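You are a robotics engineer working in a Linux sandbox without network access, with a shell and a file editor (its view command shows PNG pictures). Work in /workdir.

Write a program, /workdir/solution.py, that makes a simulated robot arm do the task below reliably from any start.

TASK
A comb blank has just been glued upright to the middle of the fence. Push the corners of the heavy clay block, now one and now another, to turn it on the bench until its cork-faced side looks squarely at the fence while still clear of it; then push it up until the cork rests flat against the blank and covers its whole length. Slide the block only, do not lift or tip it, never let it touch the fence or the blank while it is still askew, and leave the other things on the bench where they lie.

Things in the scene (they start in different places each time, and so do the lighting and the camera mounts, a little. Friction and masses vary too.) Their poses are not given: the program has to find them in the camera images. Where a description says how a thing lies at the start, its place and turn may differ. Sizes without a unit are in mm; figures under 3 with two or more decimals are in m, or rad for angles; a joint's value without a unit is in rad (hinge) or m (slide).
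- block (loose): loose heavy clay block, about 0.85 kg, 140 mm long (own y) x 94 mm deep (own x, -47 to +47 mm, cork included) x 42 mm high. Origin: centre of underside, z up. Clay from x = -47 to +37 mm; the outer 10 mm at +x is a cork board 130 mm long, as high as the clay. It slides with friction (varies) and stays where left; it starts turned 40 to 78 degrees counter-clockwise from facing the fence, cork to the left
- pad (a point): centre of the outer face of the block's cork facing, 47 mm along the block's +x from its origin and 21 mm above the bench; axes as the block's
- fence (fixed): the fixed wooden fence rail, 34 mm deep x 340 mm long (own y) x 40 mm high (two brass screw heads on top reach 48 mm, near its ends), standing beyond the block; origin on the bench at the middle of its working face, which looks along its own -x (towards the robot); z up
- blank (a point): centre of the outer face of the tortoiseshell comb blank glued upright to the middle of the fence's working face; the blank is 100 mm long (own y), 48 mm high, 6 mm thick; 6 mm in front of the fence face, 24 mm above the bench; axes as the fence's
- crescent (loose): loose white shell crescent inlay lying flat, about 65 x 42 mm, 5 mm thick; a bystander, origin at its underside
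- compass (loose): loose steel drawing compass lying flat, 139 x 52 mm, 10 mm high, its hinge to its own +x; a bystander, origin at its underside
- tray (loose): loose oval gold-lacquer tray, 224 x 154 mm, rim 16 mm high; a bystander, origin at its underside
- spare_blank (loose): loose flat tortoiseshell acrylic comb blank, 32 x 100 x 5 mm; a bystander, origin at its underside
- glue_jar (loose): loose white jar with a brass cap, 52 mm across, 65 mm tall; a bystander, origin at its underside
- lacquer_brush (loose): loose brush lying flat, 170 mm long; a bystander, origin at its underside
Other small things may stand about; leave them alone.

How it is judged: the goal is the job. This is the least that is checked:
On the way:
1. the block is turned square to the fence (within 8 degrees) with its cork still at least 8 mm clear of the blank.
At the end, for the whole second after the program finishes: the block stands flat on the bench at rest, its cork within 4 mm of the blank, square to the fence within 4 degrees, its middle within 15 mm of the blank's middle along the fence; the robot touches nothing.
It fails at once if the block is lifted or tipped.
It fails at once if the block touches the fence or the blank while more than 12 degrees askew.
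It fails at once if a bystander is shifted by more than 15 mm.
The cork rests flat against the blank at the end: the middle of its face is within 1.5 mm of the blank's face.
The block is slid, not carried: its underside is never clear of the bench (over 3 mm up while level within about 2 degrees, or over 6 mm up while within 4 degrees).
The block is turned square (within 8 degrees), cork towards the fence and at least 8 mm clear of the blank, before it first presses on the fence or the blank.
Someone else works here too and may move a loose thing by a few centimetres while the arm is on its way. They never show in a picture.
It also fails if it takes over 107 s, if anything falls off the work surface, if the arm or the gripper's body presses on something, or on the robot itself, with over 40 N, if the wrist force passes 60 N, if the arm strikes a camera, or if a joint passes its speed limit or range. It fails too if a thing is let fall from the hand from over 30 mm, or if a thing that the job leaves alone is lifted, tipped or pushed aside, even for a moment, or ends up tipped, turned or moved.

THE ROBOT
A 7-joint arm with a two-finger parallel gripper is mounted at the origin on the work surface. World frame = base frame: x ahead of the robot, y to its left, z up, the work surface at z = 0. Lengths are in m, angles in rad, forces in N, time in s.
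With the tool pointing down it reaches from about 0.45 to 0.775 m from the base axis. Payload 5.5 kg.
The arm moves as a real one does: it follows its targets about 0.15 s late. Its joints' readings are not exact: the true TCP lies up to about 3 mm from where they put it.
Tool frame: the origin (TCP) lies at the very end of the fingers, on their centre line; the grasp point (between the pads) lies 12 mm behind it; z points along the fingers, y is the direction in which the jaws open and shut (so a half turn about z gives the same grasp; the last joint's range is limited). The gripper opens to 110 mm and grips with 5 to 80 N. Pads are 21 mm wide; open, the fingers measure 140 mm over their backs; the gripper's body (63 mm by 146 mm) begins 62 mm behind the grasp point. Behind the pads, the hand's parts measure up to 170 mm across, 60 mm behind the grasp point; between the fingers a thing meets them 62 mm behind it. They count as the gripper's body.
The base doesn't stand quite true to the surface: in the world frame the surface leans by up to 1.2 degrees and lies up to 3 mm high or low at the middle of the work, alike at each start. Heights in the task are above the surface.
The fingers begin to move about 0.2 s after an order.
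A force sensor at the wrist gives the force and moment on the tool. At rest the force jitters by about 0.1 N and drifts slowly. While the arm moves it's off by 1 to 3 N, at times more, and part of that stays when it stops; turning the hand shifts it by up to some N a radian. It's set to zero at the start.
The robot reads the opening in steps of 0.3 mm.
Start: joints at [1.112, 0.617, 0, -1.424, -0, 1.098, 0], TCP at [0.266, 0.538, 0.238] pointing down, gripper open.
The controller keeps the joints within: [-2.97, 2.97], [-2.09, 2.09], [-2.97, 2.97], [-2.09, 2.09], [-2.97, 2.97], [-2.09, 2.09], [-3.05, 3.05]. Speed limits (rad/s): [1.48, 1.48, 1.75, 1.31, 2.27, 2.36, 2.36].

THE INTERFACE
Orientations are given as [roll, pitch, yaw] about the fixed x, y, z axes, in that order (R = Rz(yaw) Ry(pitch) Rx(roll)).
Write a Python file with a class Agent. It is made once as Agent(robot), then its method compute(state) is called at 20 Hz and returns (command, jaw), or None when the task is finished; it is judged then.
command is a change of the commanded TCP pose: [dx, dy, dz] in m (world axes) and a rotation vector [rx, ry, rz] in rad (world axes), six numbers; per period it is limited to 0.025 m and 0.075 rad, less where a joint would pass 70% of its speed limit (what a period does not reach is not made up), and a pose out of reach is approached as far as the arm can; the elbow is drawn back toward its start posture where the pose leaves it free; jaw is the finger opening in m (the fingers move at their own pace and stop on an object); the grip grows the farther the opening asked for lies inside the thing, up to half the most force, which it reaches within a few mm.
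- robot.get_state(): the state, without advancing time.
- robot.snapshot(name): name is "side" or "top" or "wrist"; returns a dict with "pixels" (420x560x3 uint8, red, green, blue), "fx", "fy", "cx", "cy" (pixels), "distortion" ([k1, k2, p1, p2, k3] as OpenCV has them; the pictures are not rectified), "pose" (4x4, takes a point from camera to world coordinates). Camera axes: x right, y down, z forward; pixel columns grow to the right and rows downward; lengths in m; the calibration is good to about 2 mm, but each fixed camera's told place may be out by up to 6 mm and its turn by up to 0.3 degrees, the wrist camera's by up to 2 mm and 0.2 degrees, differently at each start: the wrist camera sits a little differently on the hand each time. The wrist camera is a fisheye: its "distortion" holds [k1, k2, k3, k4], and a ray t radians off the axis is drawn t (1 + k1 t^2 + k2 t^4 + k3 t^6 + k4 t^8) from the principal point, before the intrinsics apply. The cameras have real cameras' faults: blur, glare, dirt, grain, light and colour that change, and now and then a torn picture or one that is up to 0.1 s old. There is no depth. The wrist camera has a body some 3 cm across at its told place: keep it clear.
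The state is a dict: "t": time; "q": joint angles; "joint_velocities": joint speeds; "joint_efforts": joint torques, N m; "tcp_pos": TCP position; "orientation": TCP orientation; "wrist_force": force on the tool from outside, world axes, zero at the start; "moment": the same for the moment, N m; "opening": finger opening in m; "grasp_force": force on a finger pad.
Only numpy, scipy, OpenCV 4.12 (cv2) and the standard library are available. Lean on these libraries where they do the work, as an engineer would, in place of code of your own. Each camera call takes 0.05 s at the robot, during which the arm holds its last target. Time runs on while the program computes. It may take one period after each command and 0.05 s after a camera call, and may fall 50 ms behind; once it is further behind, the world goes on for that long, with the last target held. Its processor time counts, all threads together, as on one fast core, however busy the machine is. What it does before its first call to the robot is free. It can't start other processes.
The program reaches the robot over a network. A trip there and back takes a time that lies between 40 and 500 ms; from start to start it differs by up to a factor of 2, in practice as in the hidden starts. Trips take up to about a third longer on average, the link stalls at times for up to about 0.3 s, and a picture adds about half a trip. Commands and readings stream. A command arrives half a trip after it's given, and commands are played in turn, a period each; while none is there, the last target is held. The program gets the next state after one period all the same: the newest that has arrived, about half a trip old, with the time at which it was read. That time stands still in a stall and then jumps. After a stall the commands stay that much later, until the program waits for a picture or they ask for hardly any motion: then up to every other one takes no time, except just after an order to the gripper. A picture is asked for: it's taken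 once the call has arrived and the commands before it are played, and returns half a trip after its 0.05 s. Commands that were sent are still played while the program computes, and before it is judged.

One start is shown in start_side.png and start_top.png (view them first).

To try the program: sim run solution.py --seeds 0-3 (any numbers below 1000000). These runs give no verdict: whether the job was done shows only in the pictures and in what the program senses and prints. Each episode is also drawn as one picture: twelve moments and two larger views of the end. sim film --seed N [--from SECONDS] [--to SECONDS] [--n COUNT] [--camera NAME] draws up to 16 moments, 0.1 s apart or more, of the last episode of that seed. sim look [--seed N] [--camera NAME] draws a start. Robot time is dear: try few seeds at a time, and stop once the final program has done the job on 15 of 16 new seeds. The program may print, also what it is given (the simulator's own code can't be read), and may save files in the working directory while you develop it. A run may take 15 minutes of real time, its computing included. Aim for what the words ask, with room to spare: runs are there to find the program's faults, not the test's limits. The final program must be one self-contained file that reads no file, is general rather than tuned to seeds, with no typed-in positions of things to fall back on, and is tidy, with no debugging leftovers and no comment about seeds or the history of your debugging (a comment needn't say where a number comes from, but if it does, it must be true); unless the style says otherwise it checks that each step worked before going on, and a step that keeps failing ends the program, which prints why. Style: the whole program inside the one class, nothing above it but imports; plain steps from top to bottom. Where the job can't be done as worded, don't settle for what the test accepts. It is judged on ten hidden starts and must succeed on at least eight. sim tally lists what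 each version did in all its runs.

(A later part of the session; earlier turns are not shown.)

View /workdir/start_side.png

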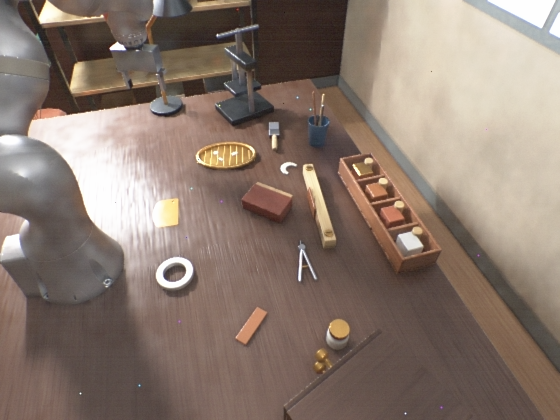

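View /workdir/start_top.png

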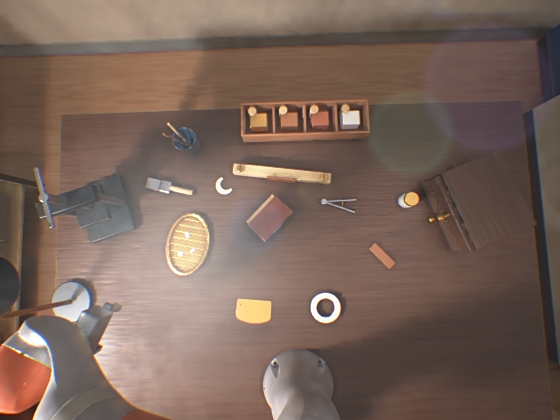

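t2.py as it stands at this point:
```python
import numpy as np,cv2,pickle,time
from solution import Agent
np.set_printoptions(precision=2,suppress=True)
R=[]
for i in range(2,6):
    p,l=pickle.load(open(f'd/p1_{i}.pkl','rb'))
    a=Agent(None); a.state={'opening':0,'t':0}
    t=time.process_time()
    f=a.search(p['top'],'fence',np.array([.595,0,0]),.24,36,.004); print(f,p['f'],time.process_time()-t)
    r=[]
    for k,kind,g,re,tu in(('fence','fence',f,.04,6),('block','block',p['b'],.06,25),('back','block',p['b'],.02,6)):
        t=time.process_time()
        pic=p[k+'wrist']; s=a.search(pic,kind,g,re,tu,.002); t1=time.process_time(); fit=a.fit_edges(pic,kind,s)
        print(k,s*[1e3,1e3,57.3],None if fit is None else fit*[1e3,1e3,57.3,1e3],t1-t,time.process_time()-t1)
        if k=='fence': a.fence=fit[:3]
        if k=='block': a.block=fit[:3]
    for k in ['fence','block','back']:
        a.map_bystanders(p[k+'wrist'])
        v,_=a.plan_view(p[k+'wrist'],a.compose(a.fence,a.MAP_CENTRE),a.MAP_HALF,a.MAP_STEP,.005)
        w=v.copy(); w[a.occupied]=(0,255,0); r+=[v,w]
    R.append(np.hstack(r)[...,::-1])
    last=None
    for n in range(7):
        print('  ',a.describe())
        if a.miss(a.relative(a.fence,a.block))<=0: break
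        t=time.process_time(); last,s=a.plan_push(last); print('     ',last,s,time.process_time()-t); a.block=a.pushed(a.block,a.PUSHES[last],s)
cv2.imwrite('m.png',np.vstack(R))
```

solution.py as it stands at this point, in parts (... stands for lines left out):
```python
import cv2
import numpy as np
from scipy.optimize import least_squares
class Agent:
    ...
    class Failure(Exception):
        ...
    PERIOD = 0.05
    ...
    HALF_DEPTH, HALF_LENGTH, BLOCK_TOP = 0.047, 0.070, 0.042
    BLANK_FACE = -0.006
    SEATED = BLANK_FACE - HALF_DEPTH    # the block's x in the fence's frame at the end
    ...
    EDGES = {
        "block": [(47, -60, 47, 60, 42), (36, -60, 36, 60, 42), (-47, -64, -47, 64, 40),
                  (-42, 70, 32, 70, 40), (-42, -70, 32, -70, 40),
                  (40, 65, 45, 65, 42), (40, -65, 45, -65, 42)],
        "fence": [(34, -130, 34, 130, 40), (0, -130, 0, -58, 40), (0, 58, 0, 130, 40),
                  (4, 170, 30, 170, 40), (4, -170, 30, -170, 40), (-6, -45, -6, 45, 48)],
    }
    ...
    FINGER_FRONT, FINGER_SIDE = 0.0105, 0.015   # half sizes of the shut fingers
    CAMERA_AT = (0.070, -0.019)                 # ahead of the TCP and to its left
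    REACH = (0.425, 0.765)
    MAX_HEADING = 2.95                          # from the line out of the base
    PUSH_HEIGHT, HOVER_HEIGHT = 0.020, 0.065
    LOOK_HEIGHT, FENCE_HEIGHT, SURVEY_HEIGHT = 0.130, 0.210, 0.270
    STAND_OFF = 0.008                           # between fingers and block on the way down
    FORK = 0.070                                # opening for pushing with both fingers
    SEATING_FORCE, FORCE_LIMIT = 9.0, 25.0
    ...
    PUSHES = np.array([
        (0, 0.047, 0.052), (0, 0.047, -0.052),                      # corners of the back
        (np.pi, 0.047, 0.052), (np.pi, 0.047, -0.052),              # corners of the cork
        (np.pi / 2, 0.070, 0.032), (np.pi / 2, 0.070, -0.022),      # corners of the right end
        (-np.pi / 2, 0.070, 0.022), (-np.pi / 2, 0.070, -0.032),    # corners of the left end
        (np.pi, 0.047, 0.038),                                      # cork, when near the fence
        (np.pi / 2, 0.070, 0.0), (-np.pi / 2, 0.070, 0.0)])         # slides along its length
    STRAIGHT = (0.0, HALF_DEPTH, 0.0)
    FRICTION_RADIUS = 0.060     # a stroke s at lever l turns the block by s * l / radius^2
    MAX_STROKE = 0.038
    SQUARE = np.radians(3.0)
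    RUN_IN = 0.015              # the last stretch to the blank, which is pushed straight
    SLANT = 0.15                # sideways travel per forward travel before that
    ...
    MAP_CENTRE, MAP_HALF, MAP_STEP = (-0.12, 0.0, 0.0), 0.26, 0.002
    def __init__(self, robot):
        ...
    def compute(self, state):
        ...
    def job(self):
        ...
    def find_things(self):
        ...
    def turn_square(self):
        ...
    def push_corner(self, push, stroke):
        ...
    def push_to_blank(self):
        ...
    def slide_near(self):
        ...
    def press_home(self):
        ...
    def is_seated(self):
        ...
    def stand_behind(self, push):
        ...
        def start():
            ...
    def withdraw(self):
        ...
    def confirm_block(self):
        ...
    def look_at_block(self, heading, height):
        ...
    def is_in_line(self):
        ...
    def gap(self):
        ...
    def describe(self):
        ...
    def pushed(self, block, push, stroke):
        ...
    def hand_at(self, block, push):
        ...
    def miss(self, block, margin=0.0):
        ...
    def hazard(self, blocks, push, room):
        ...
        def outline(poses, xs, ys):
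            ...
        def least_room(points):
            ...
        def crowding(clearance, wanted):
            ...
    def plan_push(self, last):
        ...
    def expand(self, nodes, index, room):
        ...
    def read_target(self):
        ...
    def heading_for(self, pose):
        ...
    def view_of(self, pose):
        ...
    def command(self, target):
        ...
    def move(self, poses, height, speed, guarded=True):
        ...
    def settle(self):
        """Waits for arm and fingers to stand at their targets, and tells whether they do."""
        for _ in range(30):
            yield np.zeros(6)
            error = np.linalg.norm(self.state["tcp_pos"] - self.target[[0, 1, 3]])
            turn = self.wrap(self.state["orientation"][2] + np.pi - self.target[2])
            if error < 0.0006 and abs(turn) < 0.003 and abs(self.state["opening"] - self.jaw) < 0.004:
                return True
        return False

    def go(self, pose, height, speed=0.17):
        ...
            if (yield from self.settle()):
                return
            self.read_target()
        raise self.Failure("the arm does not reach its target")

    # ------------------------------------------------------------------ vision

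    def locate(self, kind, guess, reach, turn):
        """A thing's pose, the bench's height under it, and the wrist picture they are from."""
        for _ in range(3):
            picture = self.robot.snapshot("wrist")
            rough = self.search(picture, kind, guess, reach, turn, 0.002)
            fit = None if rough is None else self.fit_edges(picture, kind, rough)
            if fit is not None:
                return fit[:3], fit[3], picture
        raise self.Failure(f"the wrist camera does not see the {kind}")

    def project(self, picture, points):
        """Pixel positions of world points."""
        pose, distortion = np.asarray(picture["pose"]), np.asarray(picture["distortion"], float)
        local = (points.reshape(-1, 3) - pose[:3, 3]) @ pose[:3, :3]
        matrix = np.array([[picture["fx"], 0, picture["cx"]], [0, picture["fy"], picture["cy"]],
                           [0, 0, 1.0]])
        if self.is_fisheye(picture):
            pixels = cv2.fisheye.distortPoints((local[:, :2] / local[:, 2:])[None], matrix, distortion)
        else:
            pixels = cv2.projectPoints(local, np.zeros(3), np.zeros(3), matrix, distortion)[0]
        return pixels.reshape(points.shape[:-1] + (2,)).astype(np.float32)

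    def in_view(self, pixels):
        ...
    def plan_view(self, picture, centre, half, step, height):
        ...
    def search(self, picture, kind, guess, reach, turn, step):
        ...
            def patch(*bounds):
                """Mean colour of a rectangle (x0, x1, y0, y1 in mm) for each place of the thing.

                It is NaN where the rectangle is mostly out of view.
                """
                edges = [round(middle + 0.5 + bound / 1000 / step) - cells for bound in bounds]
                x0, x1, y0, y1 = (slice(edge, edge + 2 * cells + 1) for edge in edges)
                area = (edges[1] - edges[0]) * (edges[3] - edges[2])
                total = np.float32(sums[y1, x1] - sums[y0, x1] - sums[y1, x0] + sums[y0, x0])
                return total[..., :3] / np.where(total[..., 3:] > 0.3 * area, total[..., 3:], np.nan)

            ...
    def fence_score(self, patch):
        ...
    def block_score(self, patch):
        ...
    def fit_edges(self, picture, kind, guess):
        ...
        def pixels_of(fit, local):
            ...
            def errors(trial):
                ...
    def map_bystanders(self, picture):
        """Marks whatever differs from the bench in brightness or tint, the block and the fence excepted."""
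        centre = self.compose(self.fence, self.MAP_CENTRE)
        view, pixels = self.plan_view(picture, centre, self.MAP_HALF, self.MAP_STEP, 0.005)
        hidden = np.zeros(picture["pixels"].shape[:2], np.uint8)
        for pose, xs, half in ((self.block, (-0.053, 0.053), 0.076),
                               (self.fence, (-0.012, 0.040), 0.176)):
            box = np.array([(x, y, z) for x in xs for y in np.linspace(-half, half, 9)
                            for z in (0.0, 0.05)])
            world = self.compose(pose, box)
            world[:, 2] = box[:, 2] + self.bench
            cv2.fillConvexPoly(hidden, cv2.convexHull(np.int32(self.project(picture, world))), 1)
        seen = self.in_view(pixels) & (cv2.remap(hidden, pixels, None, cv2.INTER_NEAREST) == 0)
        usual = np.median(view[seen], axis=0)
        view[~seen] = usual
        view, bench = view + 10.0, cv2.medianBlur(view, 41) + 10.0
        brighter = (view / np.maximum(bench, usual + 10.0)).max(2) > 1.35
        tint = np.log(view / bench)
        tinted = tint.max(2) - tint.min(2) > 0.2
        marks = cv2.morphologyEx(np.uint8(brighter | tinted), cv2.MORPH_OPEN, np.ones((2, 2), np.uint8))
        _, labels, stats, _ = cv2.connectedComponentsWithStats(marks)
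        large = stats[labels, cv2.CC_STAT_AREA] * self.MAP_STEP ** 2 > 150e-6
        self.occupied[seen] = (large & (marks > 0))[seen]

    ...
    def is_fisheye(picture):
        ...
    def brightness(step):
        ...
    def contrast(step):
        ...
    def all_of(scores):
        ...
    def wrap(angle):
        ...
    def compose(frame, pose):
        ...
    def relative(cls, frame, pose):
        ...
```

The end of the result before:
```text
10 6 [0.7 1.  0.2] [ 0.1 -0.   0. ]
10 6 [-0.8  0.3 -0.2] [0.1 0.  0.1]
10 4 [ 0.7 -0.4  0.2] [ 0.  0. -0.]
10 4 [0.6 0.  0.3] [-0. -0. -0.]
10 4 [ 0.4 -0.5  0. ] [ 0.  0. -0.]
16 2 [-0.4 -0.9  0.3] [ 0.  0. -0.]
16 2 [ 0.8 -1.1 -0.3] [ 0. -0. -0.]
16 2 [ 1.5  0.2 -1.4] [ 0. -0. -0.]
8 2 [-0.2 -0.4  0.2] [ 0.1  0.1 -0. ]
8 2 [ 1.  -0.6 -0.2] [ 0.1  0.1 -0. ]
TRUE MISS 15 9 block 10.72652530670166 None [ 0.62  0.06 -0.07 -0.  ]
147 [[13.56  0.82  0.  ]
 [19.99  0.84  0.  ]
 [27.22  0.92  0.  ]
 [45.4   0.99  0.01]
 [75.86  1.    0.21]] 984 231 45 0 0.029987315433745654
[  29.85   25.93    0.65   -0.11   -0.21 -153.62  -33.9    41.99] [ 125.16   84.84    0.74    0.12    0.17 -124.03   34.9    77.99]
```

```bash
cd /workdir; cat solution.py devtail.py fake.py > dev2.py; sim run dev2.py --seeds 106 | grep -v 'belief  seen'; awk 'length>100{print FILENAME": "FNR}' solution.py; sed -n 1,215p solution.py
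```

```text
seed 106: ran (69.1 s, 0.56 s of it while the program computed)
  peaks (forces smoothed over 0.04 s; joint_speed as a share of its limit): {'wrist_N': 17.14, 'joint_speed': 0.56}
  printed:
      t=5.7 block belief [-128.2  -25.4   48.5] seen [-125.5  -21.    47.3] z -6.7
    PUSH 4 33
    CORRUPT
      t=8.5 block belief [-132.9  -29.    47.3] seen [-128.   -20.6   47.3] z -4.8
      t=9.8 block belief [-128.   -20.6   47.3] seen [-128.   -20.7   47.3] z -4.7
    PUSH 0 14
      t=12.1 block belief [-128.   -20.7   47.3] seen [-125.2  -22.2   47.3] z -3.6
      t=17.1 block belief [-114.5  -12.8   35.5] seen [-113.9  -11.9   34.7] z -4.9
    PUSH 8 38
    CORRUPT
      t=20.5 block belief [-79.2 -18.3  43.2] seen [-116.4  -13.1   34.6] z -0.9
      t=21.9 block belief [-116.4  -13.1   34.6] seen [-115.2  -12.3   34.7] z -5.3
    PUSH 2 28
      t=23.3 block belief [-115.2  -12.3   34.7] seen [-116.7  -11.9   34.5] z -2.6
      t=29.2 block belief [-142.8  -22.8   10.9] seen [-142.   -22.2   10.2] z -3.2
    PUSH 4 20
      t=33.9 block belief [-142.   -22.2   10.2] seen [-141.4  -22.1   10.2] z -4.3
      t=38.9 block belief [-143.2   -2.2    0. ] seen [-143.    -0.7   -0.1] z -2.3
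    Square and clear: gap 90.0 mm, -0.7 mm off the middle, -0.1 degrees askew, at 38.9 s
    CORRUPT
      t=41.2 block belief [-143.    19.3   -0.1] seen [-142.1   -2.    -0.2] z -1.5
      t=43.5 block belief [-142.1   -2.    -0.2] seen [-142.1   -1.7   -0.2] z -1.5
      t=44.9 block belief [-142.1   -1.7   -0.2] seen [-142.2   -1.7   -0.3] z -2.0
      t=50.8 block belief [-68.  -0.   0.] seen [-67.   -0.1  -0.2] z -2.8
      slide force 0.9 contact at -52.8 dur 4.800000000000001
      t=58.5 block belief [-52.8  -0.2   0. ] seen [-53.    0.3   0. ] z -4.4
    FORCE RETRY
      t=60.6 block belief [-53.    0.3   0. ] seen [-53.1  -0.6  -0.3] z -2.4
      slide force -0.8 contact at -52.5 dur 3.75
      t=67.3 block belief [-53.   -0.6  -0. ] seen [-53.    0.4   0.1] z -4.7
    Done: gap -0.0 mm, 0.4 mm off the middle, 0.1 degrees askew, at 67.3 s
    /workdir/d/r_19.pkl
seed 106 drawn, picture: /workdir/pics/film_20_106.png
1 run
solution.py: 172
solution.py: 413
solution.py: 445
solution.py: 490
solution.py: 574
solution.py: 592
import cv2
import numpy as np
from scipy.optimize import least_squares


class Agent:
    """Turns the block square by pushing its corners, then slides it up to the blank.

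    A planar pose is (x, y, angle). The hand always points down; its pose is (x, y, heading)
    and a height above the bench, the heading being the side on which its camera sits.
    """

    class Failure(Exception):
        """A step that could not be done."""

    PERIOD = 0.05

    # The things, each in its own frame.
    HALF_DEPTH, HALF_LENGTH, BLOCK_TOP = 0.047, 0.070, 0.042
    BLANK_FACE = -0.006
    SEATED = BLANK_FACE - HALF_DEPTH    # the block's x in the fence's frame at the end
    # Edges of the top faces as they show, in mm: x0, y0, x1, y1, z. The clay's are rounded.
    EDGES = {
        "block": [(47, -60, 47, 60, 42), (36, -60, 36, 60, 42), (-47, -64, -47, 64, 40),
                  (-42, 70, 32, 70, 40), (-42, -70, 32, -70, 40),
                  (40, 65, 45, 65, 42), (40, -65, 45, -65, 42)],
        "fence": [(34, -130, 34, 130, 40), (0, -130, 0, -58, 40), (0, 58, 0, 130, 40),
                  (4, 170, 30, 170, 40), (4, -170, 30, -170, 40), (-6, -45, -6, 45, 48)],
    }

    # The hand.
    FINGER_FRONT, FINGER_SIDE = 0.0105, 0.015   # half sizes of the shut fingers
    CAMERA_AT = (0.070, -0.019)                 # ahead of the TCP and to its left
    REACH = (0.425, 0.765)
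    MAX_HEADING = 2.95                          # from the line out of the base
    PUSH_HEIGHT, HOVER_HEIGHT = 0.020, 0.065
    LOOK_HEIGHT, FENCE_HEIGHT, SURVEY_HEIGHT = 0.130, 0.210, 0.270
    STAND_OFF = 0.008                           # between fingers and block on the way down
    FORK = 0.070                                # opening for pushing with both fingers
    SEATING_FORCE, FORCE_LIMIT = 9.0, 25.0

    # Pushes: direction in the block's frame, distance of the face from the middle, and lever
    # (to the left of the middle).
    PUSHES = np.array([
        (0, 0.047, 0.052), (0, 0.047, -0.052),                      # corners of the back
        (np.pi, 0.047, 0.052), (np.pi, 0.047, -0.052),              # corners of the cork
        (np.pi / 2, 0.070, 0.032), (np.pi / 2, 0.070, -0.022),      # corners of the right end
        (-np.pi / 2, 0.070, 0.022), (-np.pi / 2, 0.070, -0.032),    # corners of the left end
        (np.pi, 0.047, 0.038),                                      # cork, when near the fence
        (np.pi / 2, 0.070, 0.0), (-np.pi / 2, 0.070, 0.0)])         # slides along its length
    STRAIGHT = (0.0, HALF_DEPTH, 0.0)
    FRICTION_RADIUS = 0.060     # a stroke s at lever l turns the block by s * l / radius^2
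    MAX_STROKE = 0.038
    SQUARE = np.radians(3.0)
    RUN_IN = 0.015              # the last stretch to the blank, which is pushed straight
    SLANT = 0.15                # sideways travel per forward travel before that

    # The map of bystanders: a square grid in the fence's frame.
    MAP_CENTRE, MAP_HALF, MAP_STEP = (-0.12, 0.0, 0.0), 0.26, 0.002

    def __init__(self, robot):
        self.robot = robot
        self.state = None
        self.jaw = 0.0
        self.target = None      # commanded x, y, heading, z
        self.bench = 0.0        # height of the bench under the block
        self.fence = self.block = None
        size = 2 * round(self.MAP_HALF / self.MAP_STEP) + 1
        self.occupied = np.zeros((size, size), bool)
        self.steps = self.job()

    def compute(self, state):
        self.state = state
        try:
            return next(self.steps), self.jaw
        except StopIteration:
            return None

    # ------------------------------------------------------------------ the job

    def job(self):
        self.read_target()
        try:
            yield from self.find_things()
            yield from self.turn_square()
            yield from self.push_to_blank()
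            print("Done:", self.describe())
        except self.Failure as failure:
            print("Stopped:", failure)
            yield from self.withdraw()

    def find_things(self):
        """Finds fence and block roughly from overhead, then closely with the wrist camera."""
        ahead = np.array([np.mean(self.REACH), 0.0, 0.0])
        for _ in range(4):
            picture = self.robot.snapshot("top")
            fence = self.search(picture, "fence", ahead, 0.24, 36, 0.004)
            if fence is None:
                continue
            before_fence = self.compose(fence, (-0.17, 0.0, np.radians(60)))
            self.block = self.search(picture, "block", before_fence, 0.13, 45, 0.003)
            if self.block is not None:
                break
        else:
            raise self.Failure("the fence and the block are not in the overhead picture")

        yield from self.go(self.view_of(fence), self.FENCE_HEIGHT, speed=0.28)
        self.fence, _, _ = self.locate("fence", fence, 0.04, 6)
        yield from self.look_at_block(self.fence[2], self.SURVEY_HEIGHT)

    def turn_square(self):
        """Pushes one corner after another until the block is square and in line with the blank."""
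        last, setbacks = None, 0
        while self.miss(self.relative(self.fence, self.block)) > 0:
            if self.state["t"] > 82:
                raise self.Failure("no time left to turn the block: " + self.describe())
            if setbacks > 3:
                raise self.Failure("the block is never where it was when the fingers come to it")
            index, stroke = self.plan_push(last)
            if (yield from self.stand_behind(self.PUSHES[index])):
                yield from self.push_corner(self.PUSHES[index], stroke)
                last, setbacks = index, 0
            else:
                setbacks += 1
            yield from self.look_at_block(self.target[2], self.LOOK_HEIGHT)
        print("Square and clear:", self.describe())

    def push_corner(self, push, stroke):
        """Leads the block along the arc that it takes by itself, the fingers flat on its side."""
        path = self.pushed(self.block, push, np.linspace(0.0, stroke, 8))
        yield from self.move(self.hand_at(path, push), self.PUSH_HEIGHT, speed=0.03)
        yield from self.withdraw()
        self.block = path[-1]

    def push_to_blank(self):
        """Slides the block up with two fingers, which keep it square, and checks the joint."""
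        for _ in range(6):
            if self.state["t"] > 92:
                break
            self.jaw = self.FORK
            found = yield from self.stand_behind(self.STRAIGHT)
            if found and self.gap() > self.RUN_IN + 0.006:
                yield from self.slide_near()
            elif found and self.is_in_line():
                yield from self.press_home()
                if (yield from self.is_seated()):
                    return
            else:
                yield from self.withdraw()
                self.jaw = 0.0
                yield from self.look_at_block(self.fence[2], self.LOOK_HEIGHT)
                if not self.is_in_line():
                    yield from self.turn_square()
        raise self.Failure("the cork does not rest on the blank: " + self.describe())

    def slide_near(self):
        """Brings the block in line with the blank and a little short of it."""
        x, y, _ = self.relative(self.fence, self.block)
        near = self.SEATED - self.RUN_IN
        most = 2 * self.SLANT * (near - x)
        path = self.compose(self.fence, [(x, y, 0.0), (near, y - np.clip(y, -most, most), 0.0)])
        yield from self.move(self.hand_at(path, self.STRAIGHT), self.PUSH_HEIGHT, speed=0.03)
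        yield from self.withdraw()
        self.block = path[-1]

    def press_home(self):
        """Creeps on until the force rises well above what sliding takes."""
        forward = np.array([np.cos(self.fence[2]), np.sin(self.fence[2])])
        y = self.relative(self.fence, self.block)[1]
        self.block = self.compose(self.fence, (self.SEATED, y, 0.0))
        seated = self.hand_at(self.block, self.STRAIGHT)
        yield from self.move(self.compose(seated, (-0.005, 0.0, 0.0)), self.PUSH_HEIGHT, speed=0.015)
        deadline = self.state["t"] + 10
        while -self.state["wrist_force"][:2] @ forward < self.SEATING_FORCE:
            if (self.target[:2] - seated[:2]) @ forward > 0.008 or self.state["t"] > deadline:
                raise self.Failure("the blank was not felt where it was seen")
            # The target never leads the reading by much: that bounds the force if the link stalls.
            lead = (self.target[:2] - self.state["tcp_pos"][:2]) @ forward
            step = 0.00012 if lead < 0.0009 else 0.0
            yield self.command(self.target + np.append(step * forward, (0.0, 0.0)))
        yield from self.withdraw()

    def is_seated(self):
        """Measures block and fence from one place over the joint, so camera errors cancel."""
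        self.jaw = 0.0
        joint = self.compose(self.fence, (self.BLANK_FACE, 0.0, 0.0))
        yield from self.go(self.view_of(joint), self.FENCE_HEIGHT)
        self.fence, _, _ = self.locate("fence", self.fence, 0.01, 2)
        self.block, _, _ = self.locate("block", self.block, 0.03, 8)
        _, y, angle = self.relative(self.fence, self.block)
        return self.gap() < 0.0012 and abs(y) < 0.014 and abs(angle) < np.radians(1.5)

    def stand_behind(self, push):
        """Lowers the fingers beside the block, unless a last look shows that it was moved."""
        def start():
            return self.compose(self.hand_at(self.block, push), (-self.STAND_OFF, 0.0, 0.0))

        yield from self.go(start(), self.HOVER_HEIGHT)
        if not self.confirm_block():
            return False
        yield from self.move(start(), self.HOVER_HEIGHT - 0.01, speed=0.08)
        yield from self.move(start(), self.PUSH_HEIGHT, speed=0.06)
        return True

    def withdraw(self):
        """Backs away from the block before rising, so that the fingers cannot drag it up."""
        back = self.compose(self.target[:3], (-0.005, 0.0, 0.0))
        height = self.target[3] - self.bench
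        yield from self.move(back, height, speed=0.03, guarded=False)
        yield from self.move(back, max(height, self.HOVER_HEIGHT), speed=0.12, guarded=False)

    def confirm_block(self):
        """Refines the block's pose from close by; False if it is not about where expected."""
        try:
            seen, _, _ = self.locate("block", self.block, 0.05, 8)
```

```bash
cd /workdir; python3 - <<'E'
s=open('solution.py').read()
def rep(a,b):
    global s
    assert a in s,a
    s=s.replace(a,b)
def between(a,b,new):
    global s
    i=s.index(a); j=s.index(b,i); s=s[:i]+new+s[j:]
between("        ahead = np.array(","        yield from self.go(self.view_of(fence)",'''        ahead = np.array([np.mean(self.REACH), 0.0, 0.0])
        fence, _ = self.agreed("top", "fence", 0.010, lambda picture: self.search(
            picture, "fence", ahead, 0.24, 36, 0.004))
        before_fence = self.compose(fence, (-0.17, 0.0, np.radians(60)))
        self.block, _ = self.agreed("top", "block", 0.010, lambda picture: self.search(
            picture, "block", before_fence, 0.13, 45, 0.003))

''')
between("    def locate(","    def project",'''    def agreed(self, camera, kind, tolerance, measure):
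        """A measurement that two pictures agree on, as one may be torn or old, and its picture."""
        earlier = []
        for _ in range(5):
            picture = self.robot.snapshot(camera)
            pose = measure(picture)
            if pose is None:
                continue
            # The angle counts by how far it moves the block's ends.
            if any(np.linalg.norm((pose - other)[:3] * (1, 1, self.HALF_LENGTH)) < tolerance
                   for other in earlier):
                return pose, picture
            earlier.append(pose)
        raise self.Failure(f"the {camera} camera does not show the {kind}")

    def locate(self, kind, guess, reach, turn):
        """A thing's pose, the bench's height under it, and the wrist picture they are from."""
        def measure(picture):
            rough = self.search(picture, kind, guess, reach, turn, 0.002)
            return None if rough is None else self.fit_edges(picture, kind, rough)

        fit, picture = self.agreed("wrist", kind, 0.0015, measure)
        return fit[:3], fit[3], picture

''')
rep('''        yield from self.move(self.compose(seated, (-0.005, 0.0, 0.0)), self.PUSH_HEIGHT, speed=0.015)
''','''        short = self.compose(seated, (-0.005, 0.0, 0.0))
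        yield from self.move(short, self.PUSH_HEIGHT, speed=0.015)
''')
rep('''        pose, distortion = np.asarray(picture["pose"]), np.asarray(picture["distortion"], float)''','''        pose, lens = np.asarray(picture["pose"]), np.asarray(picture["distortion"], float)''')
rep("matrix, distortion)","matrix, lens)")
rep('''                return total[..., :3] / np.where(total[..., 3:] > 0.3 * area, total[..., 3:], np.nan)''','''                colour, in_view = total[..., :3], total[..., 3:]
                return colour / np.where(in_view > 0.3 * area, in_view, np.nan)''')
rep('''        marks = cv2.morphologyEx(np.uint8(brighter | tinted), cv2.MORPH_OPEN, np.ones((2, 2), np.uint8))''','''        marks = cv2.morphologyEx(np.uint8(brighter | tinted), cv2.MORPH_OPEN, np.ones((2, 2)))''')
rep('''Marks whatever differs from the bench in brightness or tint, the block and the fence excepted.''','''Marks whatever differs from the bench in brightness or tint, except block and fence.''')
rep('''            if error < 0.0006 and abs(turn) < 0.003 and abs(self.state["opening"] - self.jaw) < 0.004:''','''            opening = self.state["opening"] - self.jaw
            if error < 0.0006 and abs(turn) < 0.003 and abs(opening) < 0.004:''')
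open('solution.py','w').write(s)
E
awk 'length>100{print FNR": "$0}' solution.py; python3 t2.py >/dev/null && sim run solution.py --seeds 200-207
```

```text
seed 200: ran (47.18 s, 0.48 s of it while the program computed)
  peaks (forces smoothed over 0.04 s; joint_speed as a share of its limit): {'wrist_N': 12.95, 'joint_speed': 0.5}
  printed:
    Square and clear: gap 72.0 mm, -7.2 mm off the middle, -1.7 degrees askew, at 27.6 s
    Done: gap 0.1 mm, 1.5 mm off the middle, 0.2 degrees askew, at 44.4 s
seed 201: ran (56.68 s, 0.52 s of it while the program computed)
  peaks (forces smoothed over 0.04 s; joint_speed as a share of its limit): {'wrist_N': 15.12, 'joint_speed': 0.55}
  printed:
    Square and clear: gap 77.0 mm, -1.4 mm off the middle, -1.1 degrees askew, at 36.7 s
    Done: gap 0.1 mm, -0.1 mm off the middle, 0.1 degrees askew, at 53.8 s
seed 202: ran (54.11 s, 0.53 s of it while the program computed)
  peaks (forces smoothed over 0.04 s; joint_speed as a share of its limit): {'wrist_N': 13.1, 'joint_speed': 0.54}
  printed:
    Square and clear: gap 81.9 mm, 1.9 mm off the middle, -0.7 degrees askew, at 35.2 s
    Done: gap 0.4 mm, 1.6 mm off the middle, 0.2 degrees askew, at 51.8 s
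seed 203: ran (47.86 s, 0.48 s of it while the program computed)
  peaks (forces smoothed over 0.04 s; joint_speed as a share of its limit): {'wrist_N': 12.85, 'joint_speed': 0.5}
  printed:
    Square and clear: gap 92.7 mm, 4.4 mm off the middle, -0.9 degrees askew, at 27.8 s
    Done: gap 0.2 mm, 1.1 mm off the middle, 0.4 degrees askew, at 45.3 s
seed 204: ran (51.14 s, 0.54 s of it while the program computed)
  peaks (forces smoothed over 0.04 s; joint_speed as a share of its limit): {'wrist_N': 12.2, 'joint_speed': 0.53}
  printed:
    Square and clear: gap 66.3 mm, -3.8 mm off the middle, -1.3 degrees askew, at 33.0 s
    Done: gap -0.0 mm, 1.5 mm off the middle, 0.2 degrees askew, at 48.8 s
seed 205: ran (53.69 s, 0.53 s of it while the program computed)
  peaks (forces smoothed over 0.04 s; joint_speed as a share of its limit): {'wrist_N': 13.14, 'joint_speed': 0.53}
  printed:
    Square and clear: gap 51.0 mm, -6.9 mm off the middle, -1.5 degrees askew, at 35.5 s
    Done: gap 0.3 mm, 0.8 mm off the middle, 0.2 degrees askew, at 50.9 s
seed 206: ran (56.2 s, 0.52 s of it while the program computed)
  peaks (forces smoothed over 0.04 s; joint_speed as a share of its limit): {'wrist_N': 13.86, 'joint_speed': 0.55}
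  printed:
    Square and clear: gap 47.8 mm, -7.3 mm off the middle, -1.5 degrees askew, at 37.8 s
    Done: gap 0.1 mm, 0.9 mm off the middle, 0.5 degrees askew, at 53.4 s
seed 207: ran (43.43 s, 0.53 s of it while the program computed)
  peaks (forces smoothed over 0.04 s; joint_speed as a share of its limit): {'wrist_N': 12.84, 'joint_speed': 0.5}
  printed:
    Square and clear: gap 62.5 mm, -9.5 mm off the middle, -1.9 degrees askew, at 26.1 s
    Done: gap -0.2 mm, 1.3 mm off the middle, -0.1 degrees askew, at 40.9 s
seed 200 drawn, picture: /workdir/pics/film_28_200.png
seed 201 drawn, picture: /workdir/pics/film_28_201.png
seed 202 drawn, picture: /workdir/pics/film_28_202.png
seed 203 drawn, picture: /workdir/pics/film_28_203.png
seed 204 drawn, picture: /workdir/pics/film_28_204.png
seed 205 drawn, picture: /workdir/pics/film_28_205.png
seed 206 drawn, picture: /workdir/pics/film_28_206.png
seed 207 drawn, picture: /workdir/pics/film_28_207.png
8 run
```

```bash
cd /workdir; sim run solution.py --seeds 208-215; python3 - <<'E'
import cv2,numpy as np,glob
W=[];D=[]
for s in range(200,216):
    im=cv2.imread(sorted(glob.glob(f'pics/film_*_{s}.png'))[-1]); W.append(im[725:1000,70:530])
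    a=im[30:215,70:270]; b=im[480:665,970:1170]
    g=lambda x:cv2.resize(x[...,1],None,fx=2.3,fy=2.3,interpolation=cv2.INTER_CUBIC)
    D.append(np.dstack([g(b),g(b),g(a)]))
cv2.imwrite('m.png',np.vstack([np.hstack(W[i*4:i*4+4]) for i in range(4)]))
cv2.imwrite('m2.png',np.vstack([np.hstack(D[i*4:i*4+4]) for i in range(4)]))
E
```

View /workdir/m.png

View /workdir/m2.png

```text
seed 208: ran (64.08 s, 0.63 s of it while the program computed)
  peaks (forces smoothed over 0.04 s; joint_speed as a share of its limit): {'wrist_N': 13.26, 'joint_speed': 0.54}
  printed:
    Square and clear: gap 79.0 mm, -0.6 mm off the middle, -1.0 degrees askew, at 45.6 s
    Done: gap 0.4 mm, 0.4 mm off the middle, 0.5 degrees askew, at 61.5 s
seed 209: ran (70.83 s, 0.68 s of it while the program computed)
  peaks (forces smoothed over 0.04 s; joint_speed as a share of its limit): {'wrist_N': 12.79, 'joint_speed': 0.54}
  printed:
    Square and clear: gap 93.6 mm, 3.0 mm off the middle, -1.0 degrees askew, at 51.1 s
    Done: gap 0.1 mm, 0.4 mm off the middle, 0.3 degrees askew, at 68.2 s
seed 210: ran (47.73 s, 0.46 s of it while the program computed)
  peaks (forces smoothed over 0.04 s; joint_speed as a share of its limit): {'wrist_N': 13.96, 'joint_speed': 0.49}
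  printed:
    Square and clear: gap 90.9 mm, -8.5 mm off the middle, -0.7 degrees askew, at 27.2 s
    Done: gap -0.0 mm, 0.4 mm off the middle, 0.2 degrees askew, at 45.0 s
seed 211: ran (45.73 s, 0.5 s of it while the program computed)
  peaks (forces smoothed over 0.04 s; joint_speed as a share of its limit): {'wrist_N': 13.88, 'joint_speed': 0.51}
  printed:
    Square and clear: gap 85.3 mm, 11.4 mm off the middle, -1.8 degrees askew, at 27.5 s
    Done: gap 0.1 mm, 1.1 mm off the middle, 0.1 degrees askew, at 43.3 s
seed 212: ran (51.16 s, 0.47 s of it while the program computed)
  peaks (forces smoothed over 0.04 s; joint_speed as a share of its limit): {'wrist_N': 14.18, 'joint_speed': 0.54}
  printed:
    Square and clear: gap 103.1 mm, -5.8 mm off the middle, -0.5 degrees askew, at 27.6 s
    Done: gap -0.0 mm, 0.2 mm off the middle, 0.2 degrees askew, at 48.6 s
seed 213: ran (45.68 s, 0.48 s of it while the program computed)
  peaks (forces smoothed over 0.04 s; joint_speed as a share of its limit): {'wrist_N': 14.36, 'joint_speed': 0.5}
  printed:
    Square and clear: gap 101.9 mm, 6.8 mm off the middle, -0.8 degrees askew, at 25.6 s
    Done: gap 0.0 mm, 1.1 mm off the middle, 0.1 degrees askew, at 43.0 s
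seed 214: ran (43.63 s, 0.41 s of it while the program computed)
  peaks (forces smoothed over 0.04 s; joint_speed as a share of its limit): {'wrist_N': 14.39, 'joint_speed': 0.52}
  printed:
    Square and clear: gap 102.4 mm, 6.1 mm off the middle, -0.9 degrees askew, at 25.2 s
    Done: gap -0.1 mm, 0.2 mm off the middle, 0.1 degrees askew, at 41.3 s
seed 215: ran (51.58 s, 0.48 s of it while the program computed)
  peaks (forces smoothed over 0.04 s; joint_speed as a share of its limit): {'wrist_N': 14.57, 'joint_speed': 0.56}
  printed:
    Square and clear: gap 51.2 mm, -2.4 mm off the middle, -1.3 degrees askew, at 34.4 s
    Done: gap -0.0 mm, 1.0 mm off the middle, 0.1 degrees askew, at 49.2 s
seed 208 drawn, picture: /workdir/pics/film_36_208.png
seed 209 drawn, picture: /workdir/pics/film_36_209.png
seed 210 drawn, picture: /workdir/pics/film_36_210.png
seed 211 drawn, picture: /workdir/pics/film_36_211.png
seed 212 drawn, picture: /workdir/pics/film_36_212.png
seed 213 drawn, picture: /workdir/pics/film_36_213.png
seed 214 drawn, picture: /workdir/pics/film_36_214.png
seed 215 drawn, picture: /workdir/pics/film_36_215.png
8 run
```

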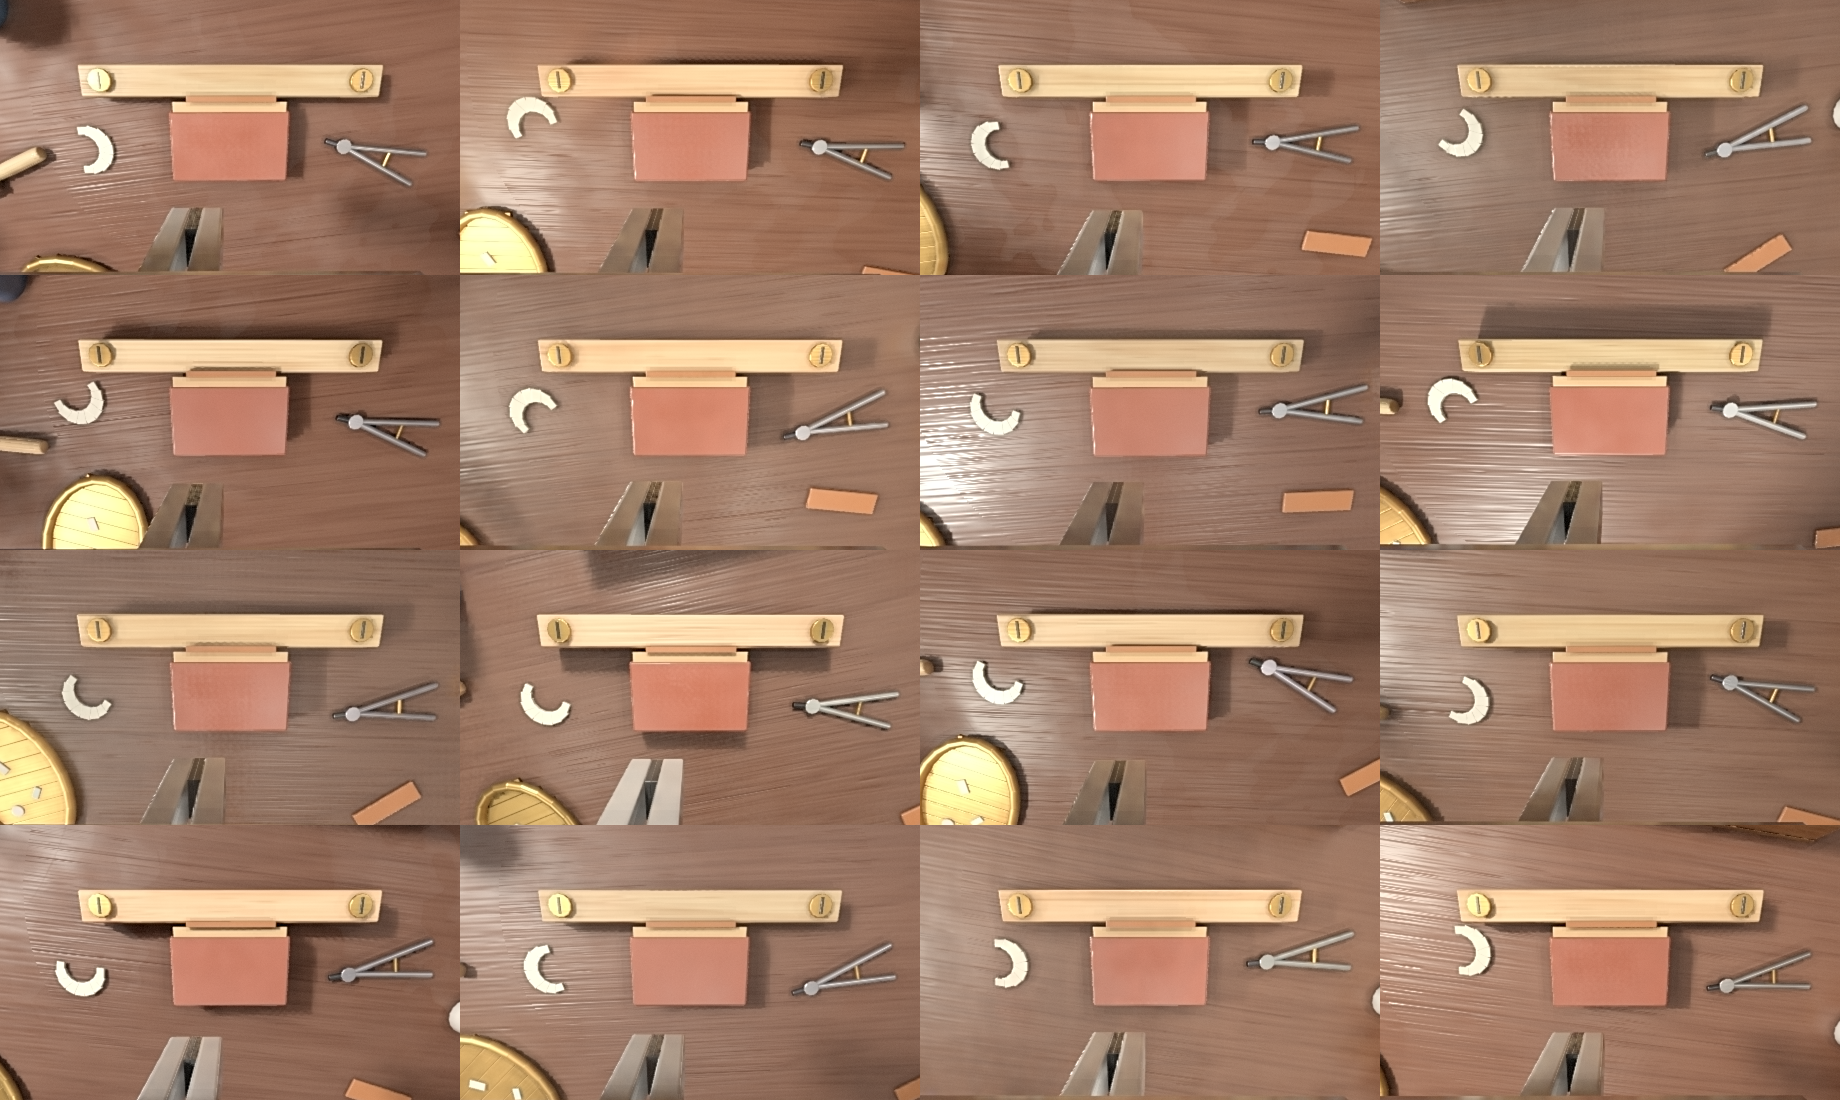

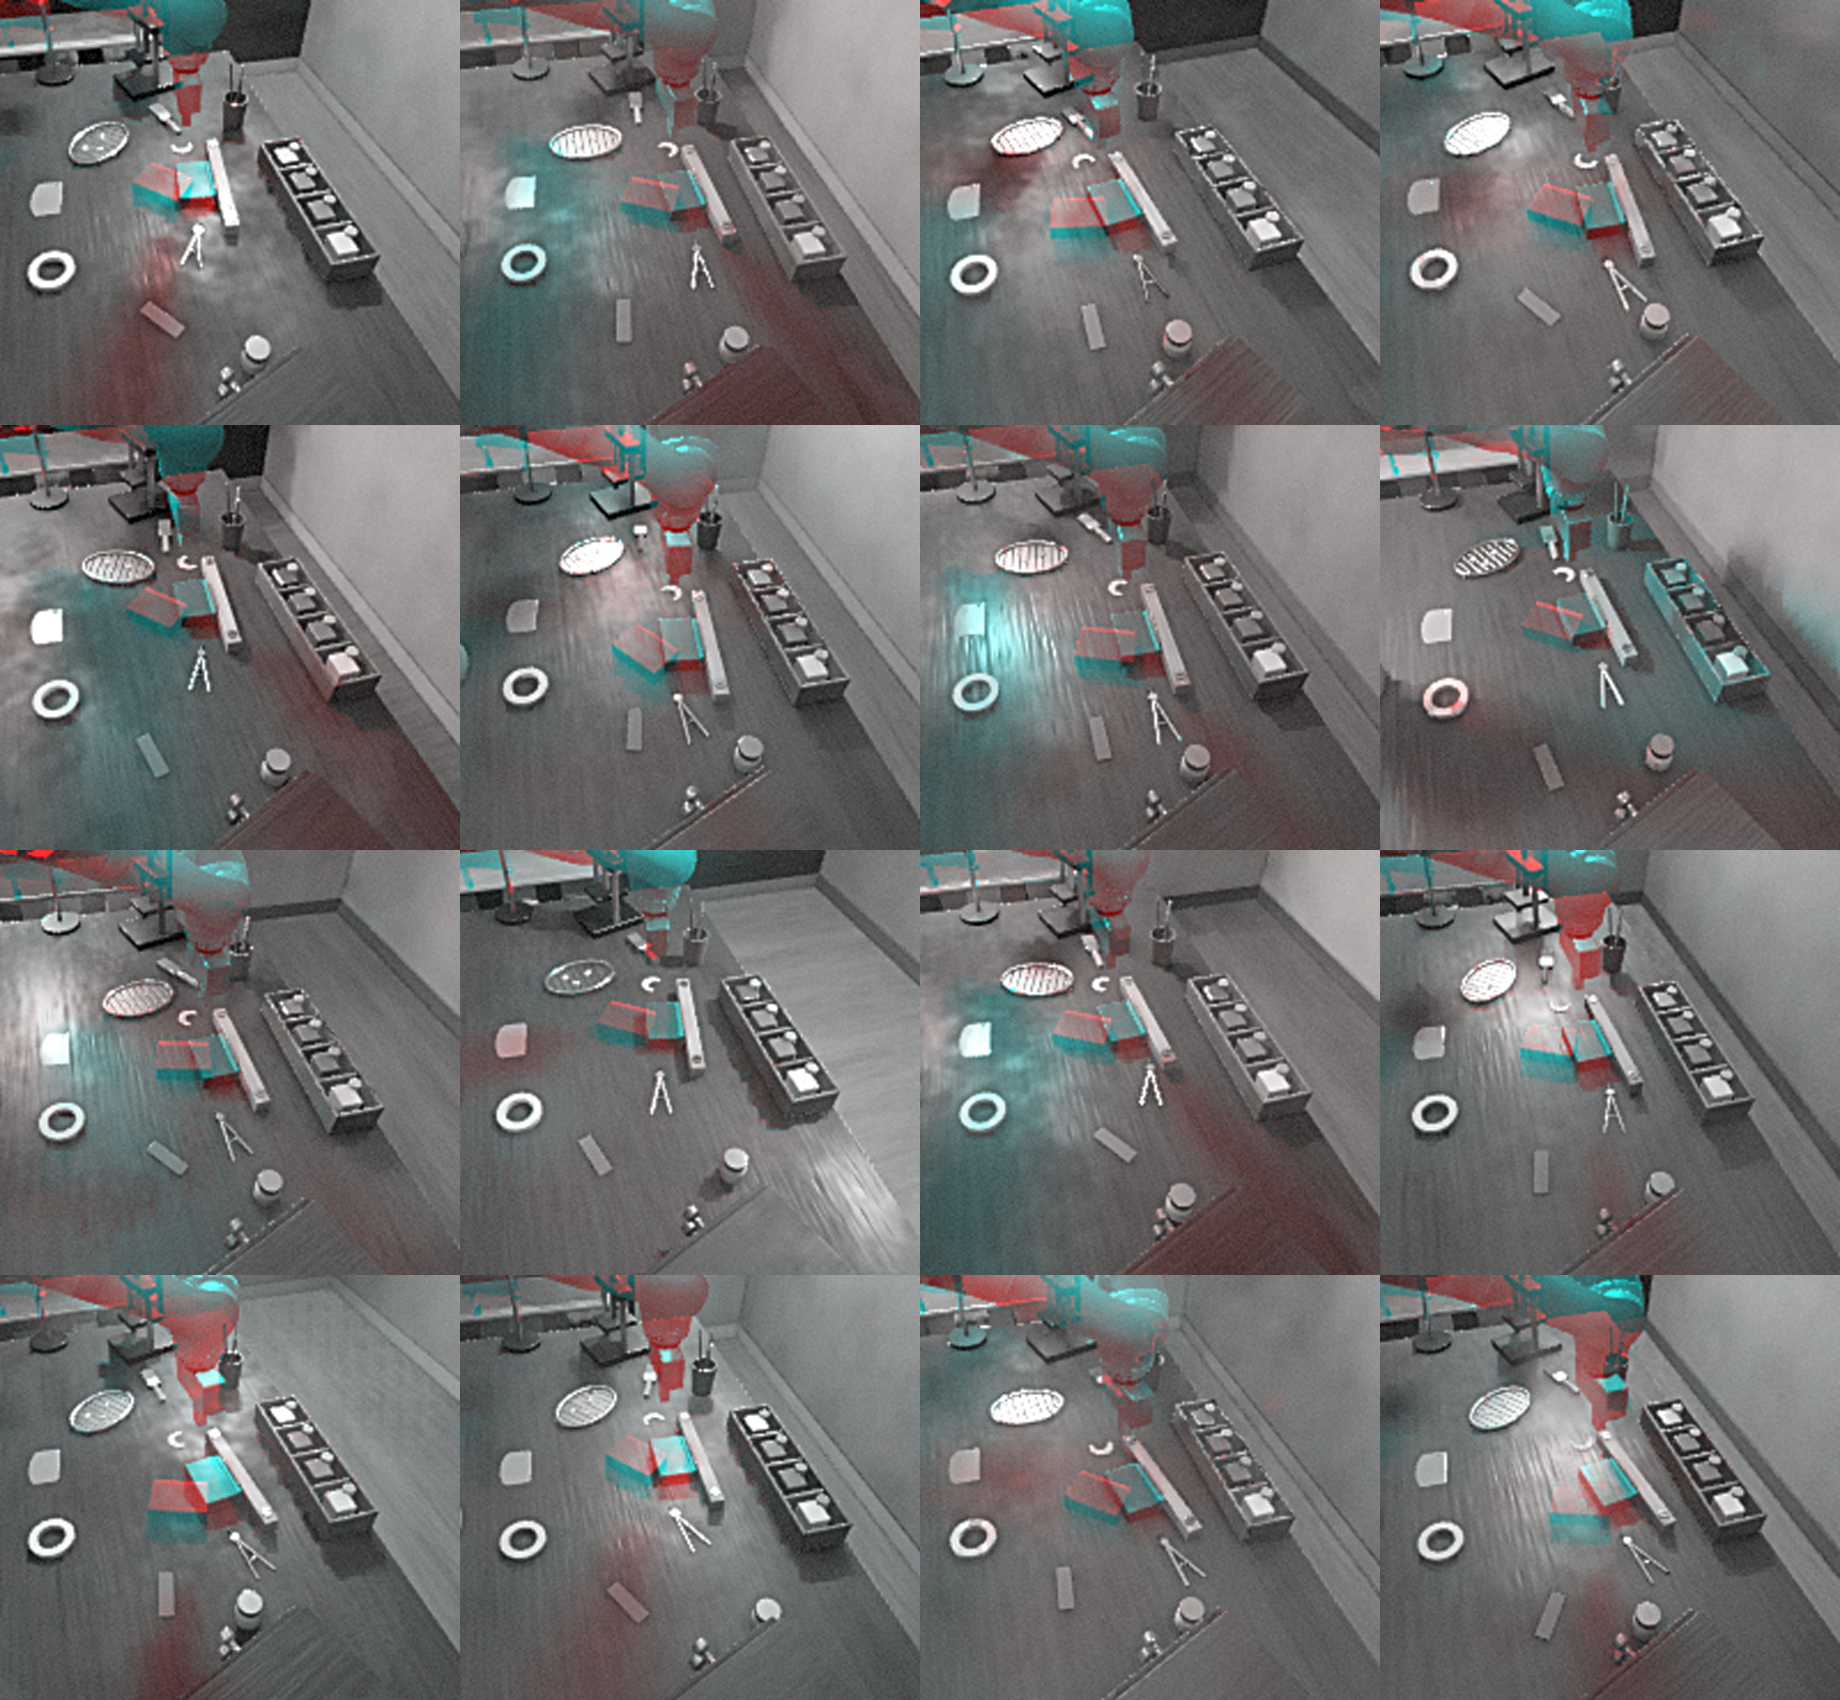

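```bash
cd /workdir; sim film --seed 209 --from 6 --to 66 --n 16 --camera wrist; sim tally; cp $(ls -t pics/*.png | head -1) m.png; grep -n "seed\|open(\|pickle\|debug" solution.py
```

View /workdir/m.png

```text
picture: /workdir/pics/part_0_209.png
version 1, probe0.py: 2 runs, on seeds 0-1; peak wrist force 0 N, highest fall 0 mm, largest shift of a thing to be left alone 0 mm
version 2, probe1.py: 4 runs, on seeds 10-13; peak wrist force 4 N, highest fall 0 mm, largest shift of a thing to be left alone 0 mm
version 3, dev.py: 2 runs, on seeds 10-11; peak wrist force 25 N, highest fall 0 mm, largest shift of a thing to be left alone 0 mm
version 4, dev.py: 4 runs, on seeds 11-14; peak wrist force 14 N, highest fall 0 mm, largest shift of a thing to be left alone 0 mm
version 5, dev.py: 6 runs, on seeds 100-105; peak wrist force 13 N, highest fall 0 mm, largest shift of a thing to be left alone 0 mm
version 6, dev2.py: 1 runs, on seeds 106; peak wrist force 14 N, highest fall 0 mm, largest shift of a thing to be left alone 0 mm
version 7, dev2.py: 1 runs, on seeds 106; peak wrist force 17 N, highest fall 0 mm, largest shift of a thing to be left alone 0 mm
version 8, solution.py as it stands: 16 runs, on seeds 200-215; peak wrist force 15 N, highest fall 0 mm, largest shift of a thing to be left alone 0 mm
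```

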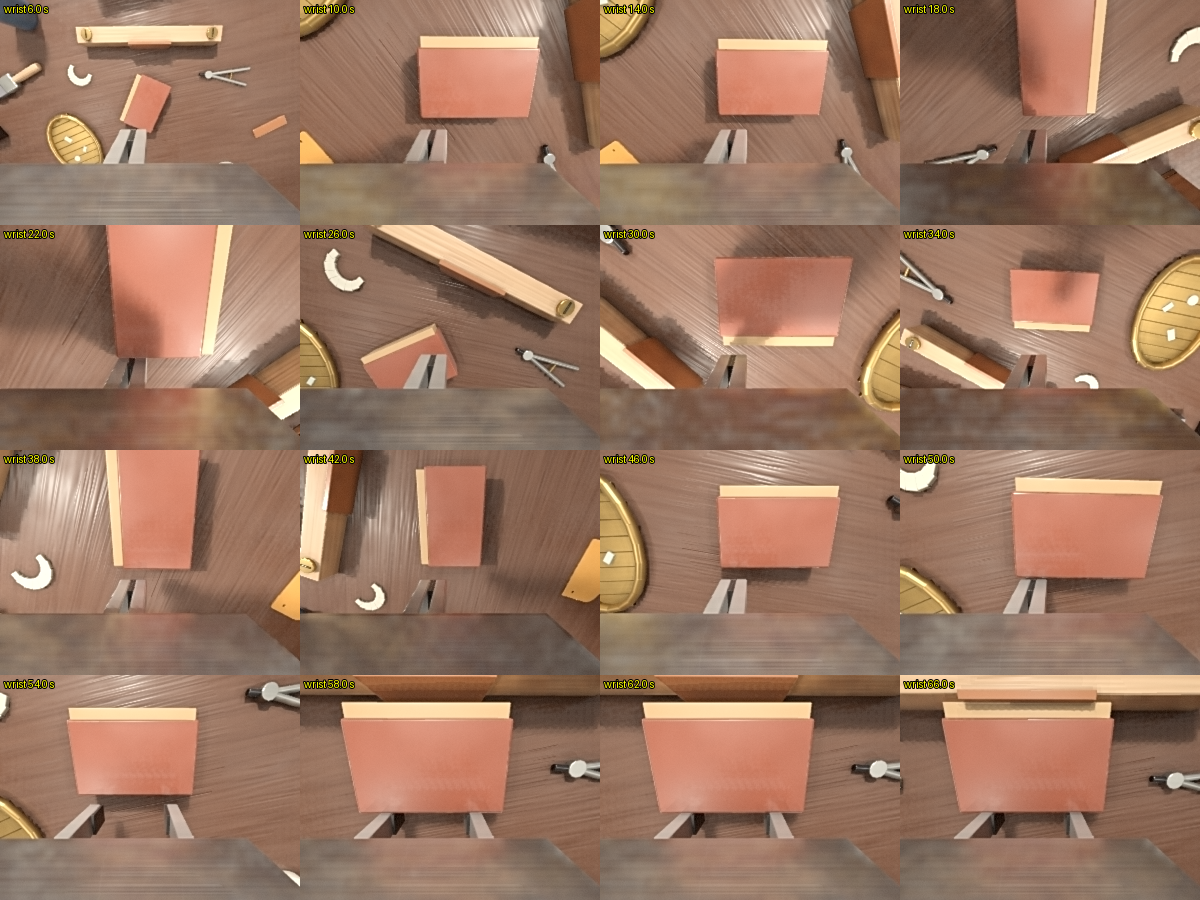

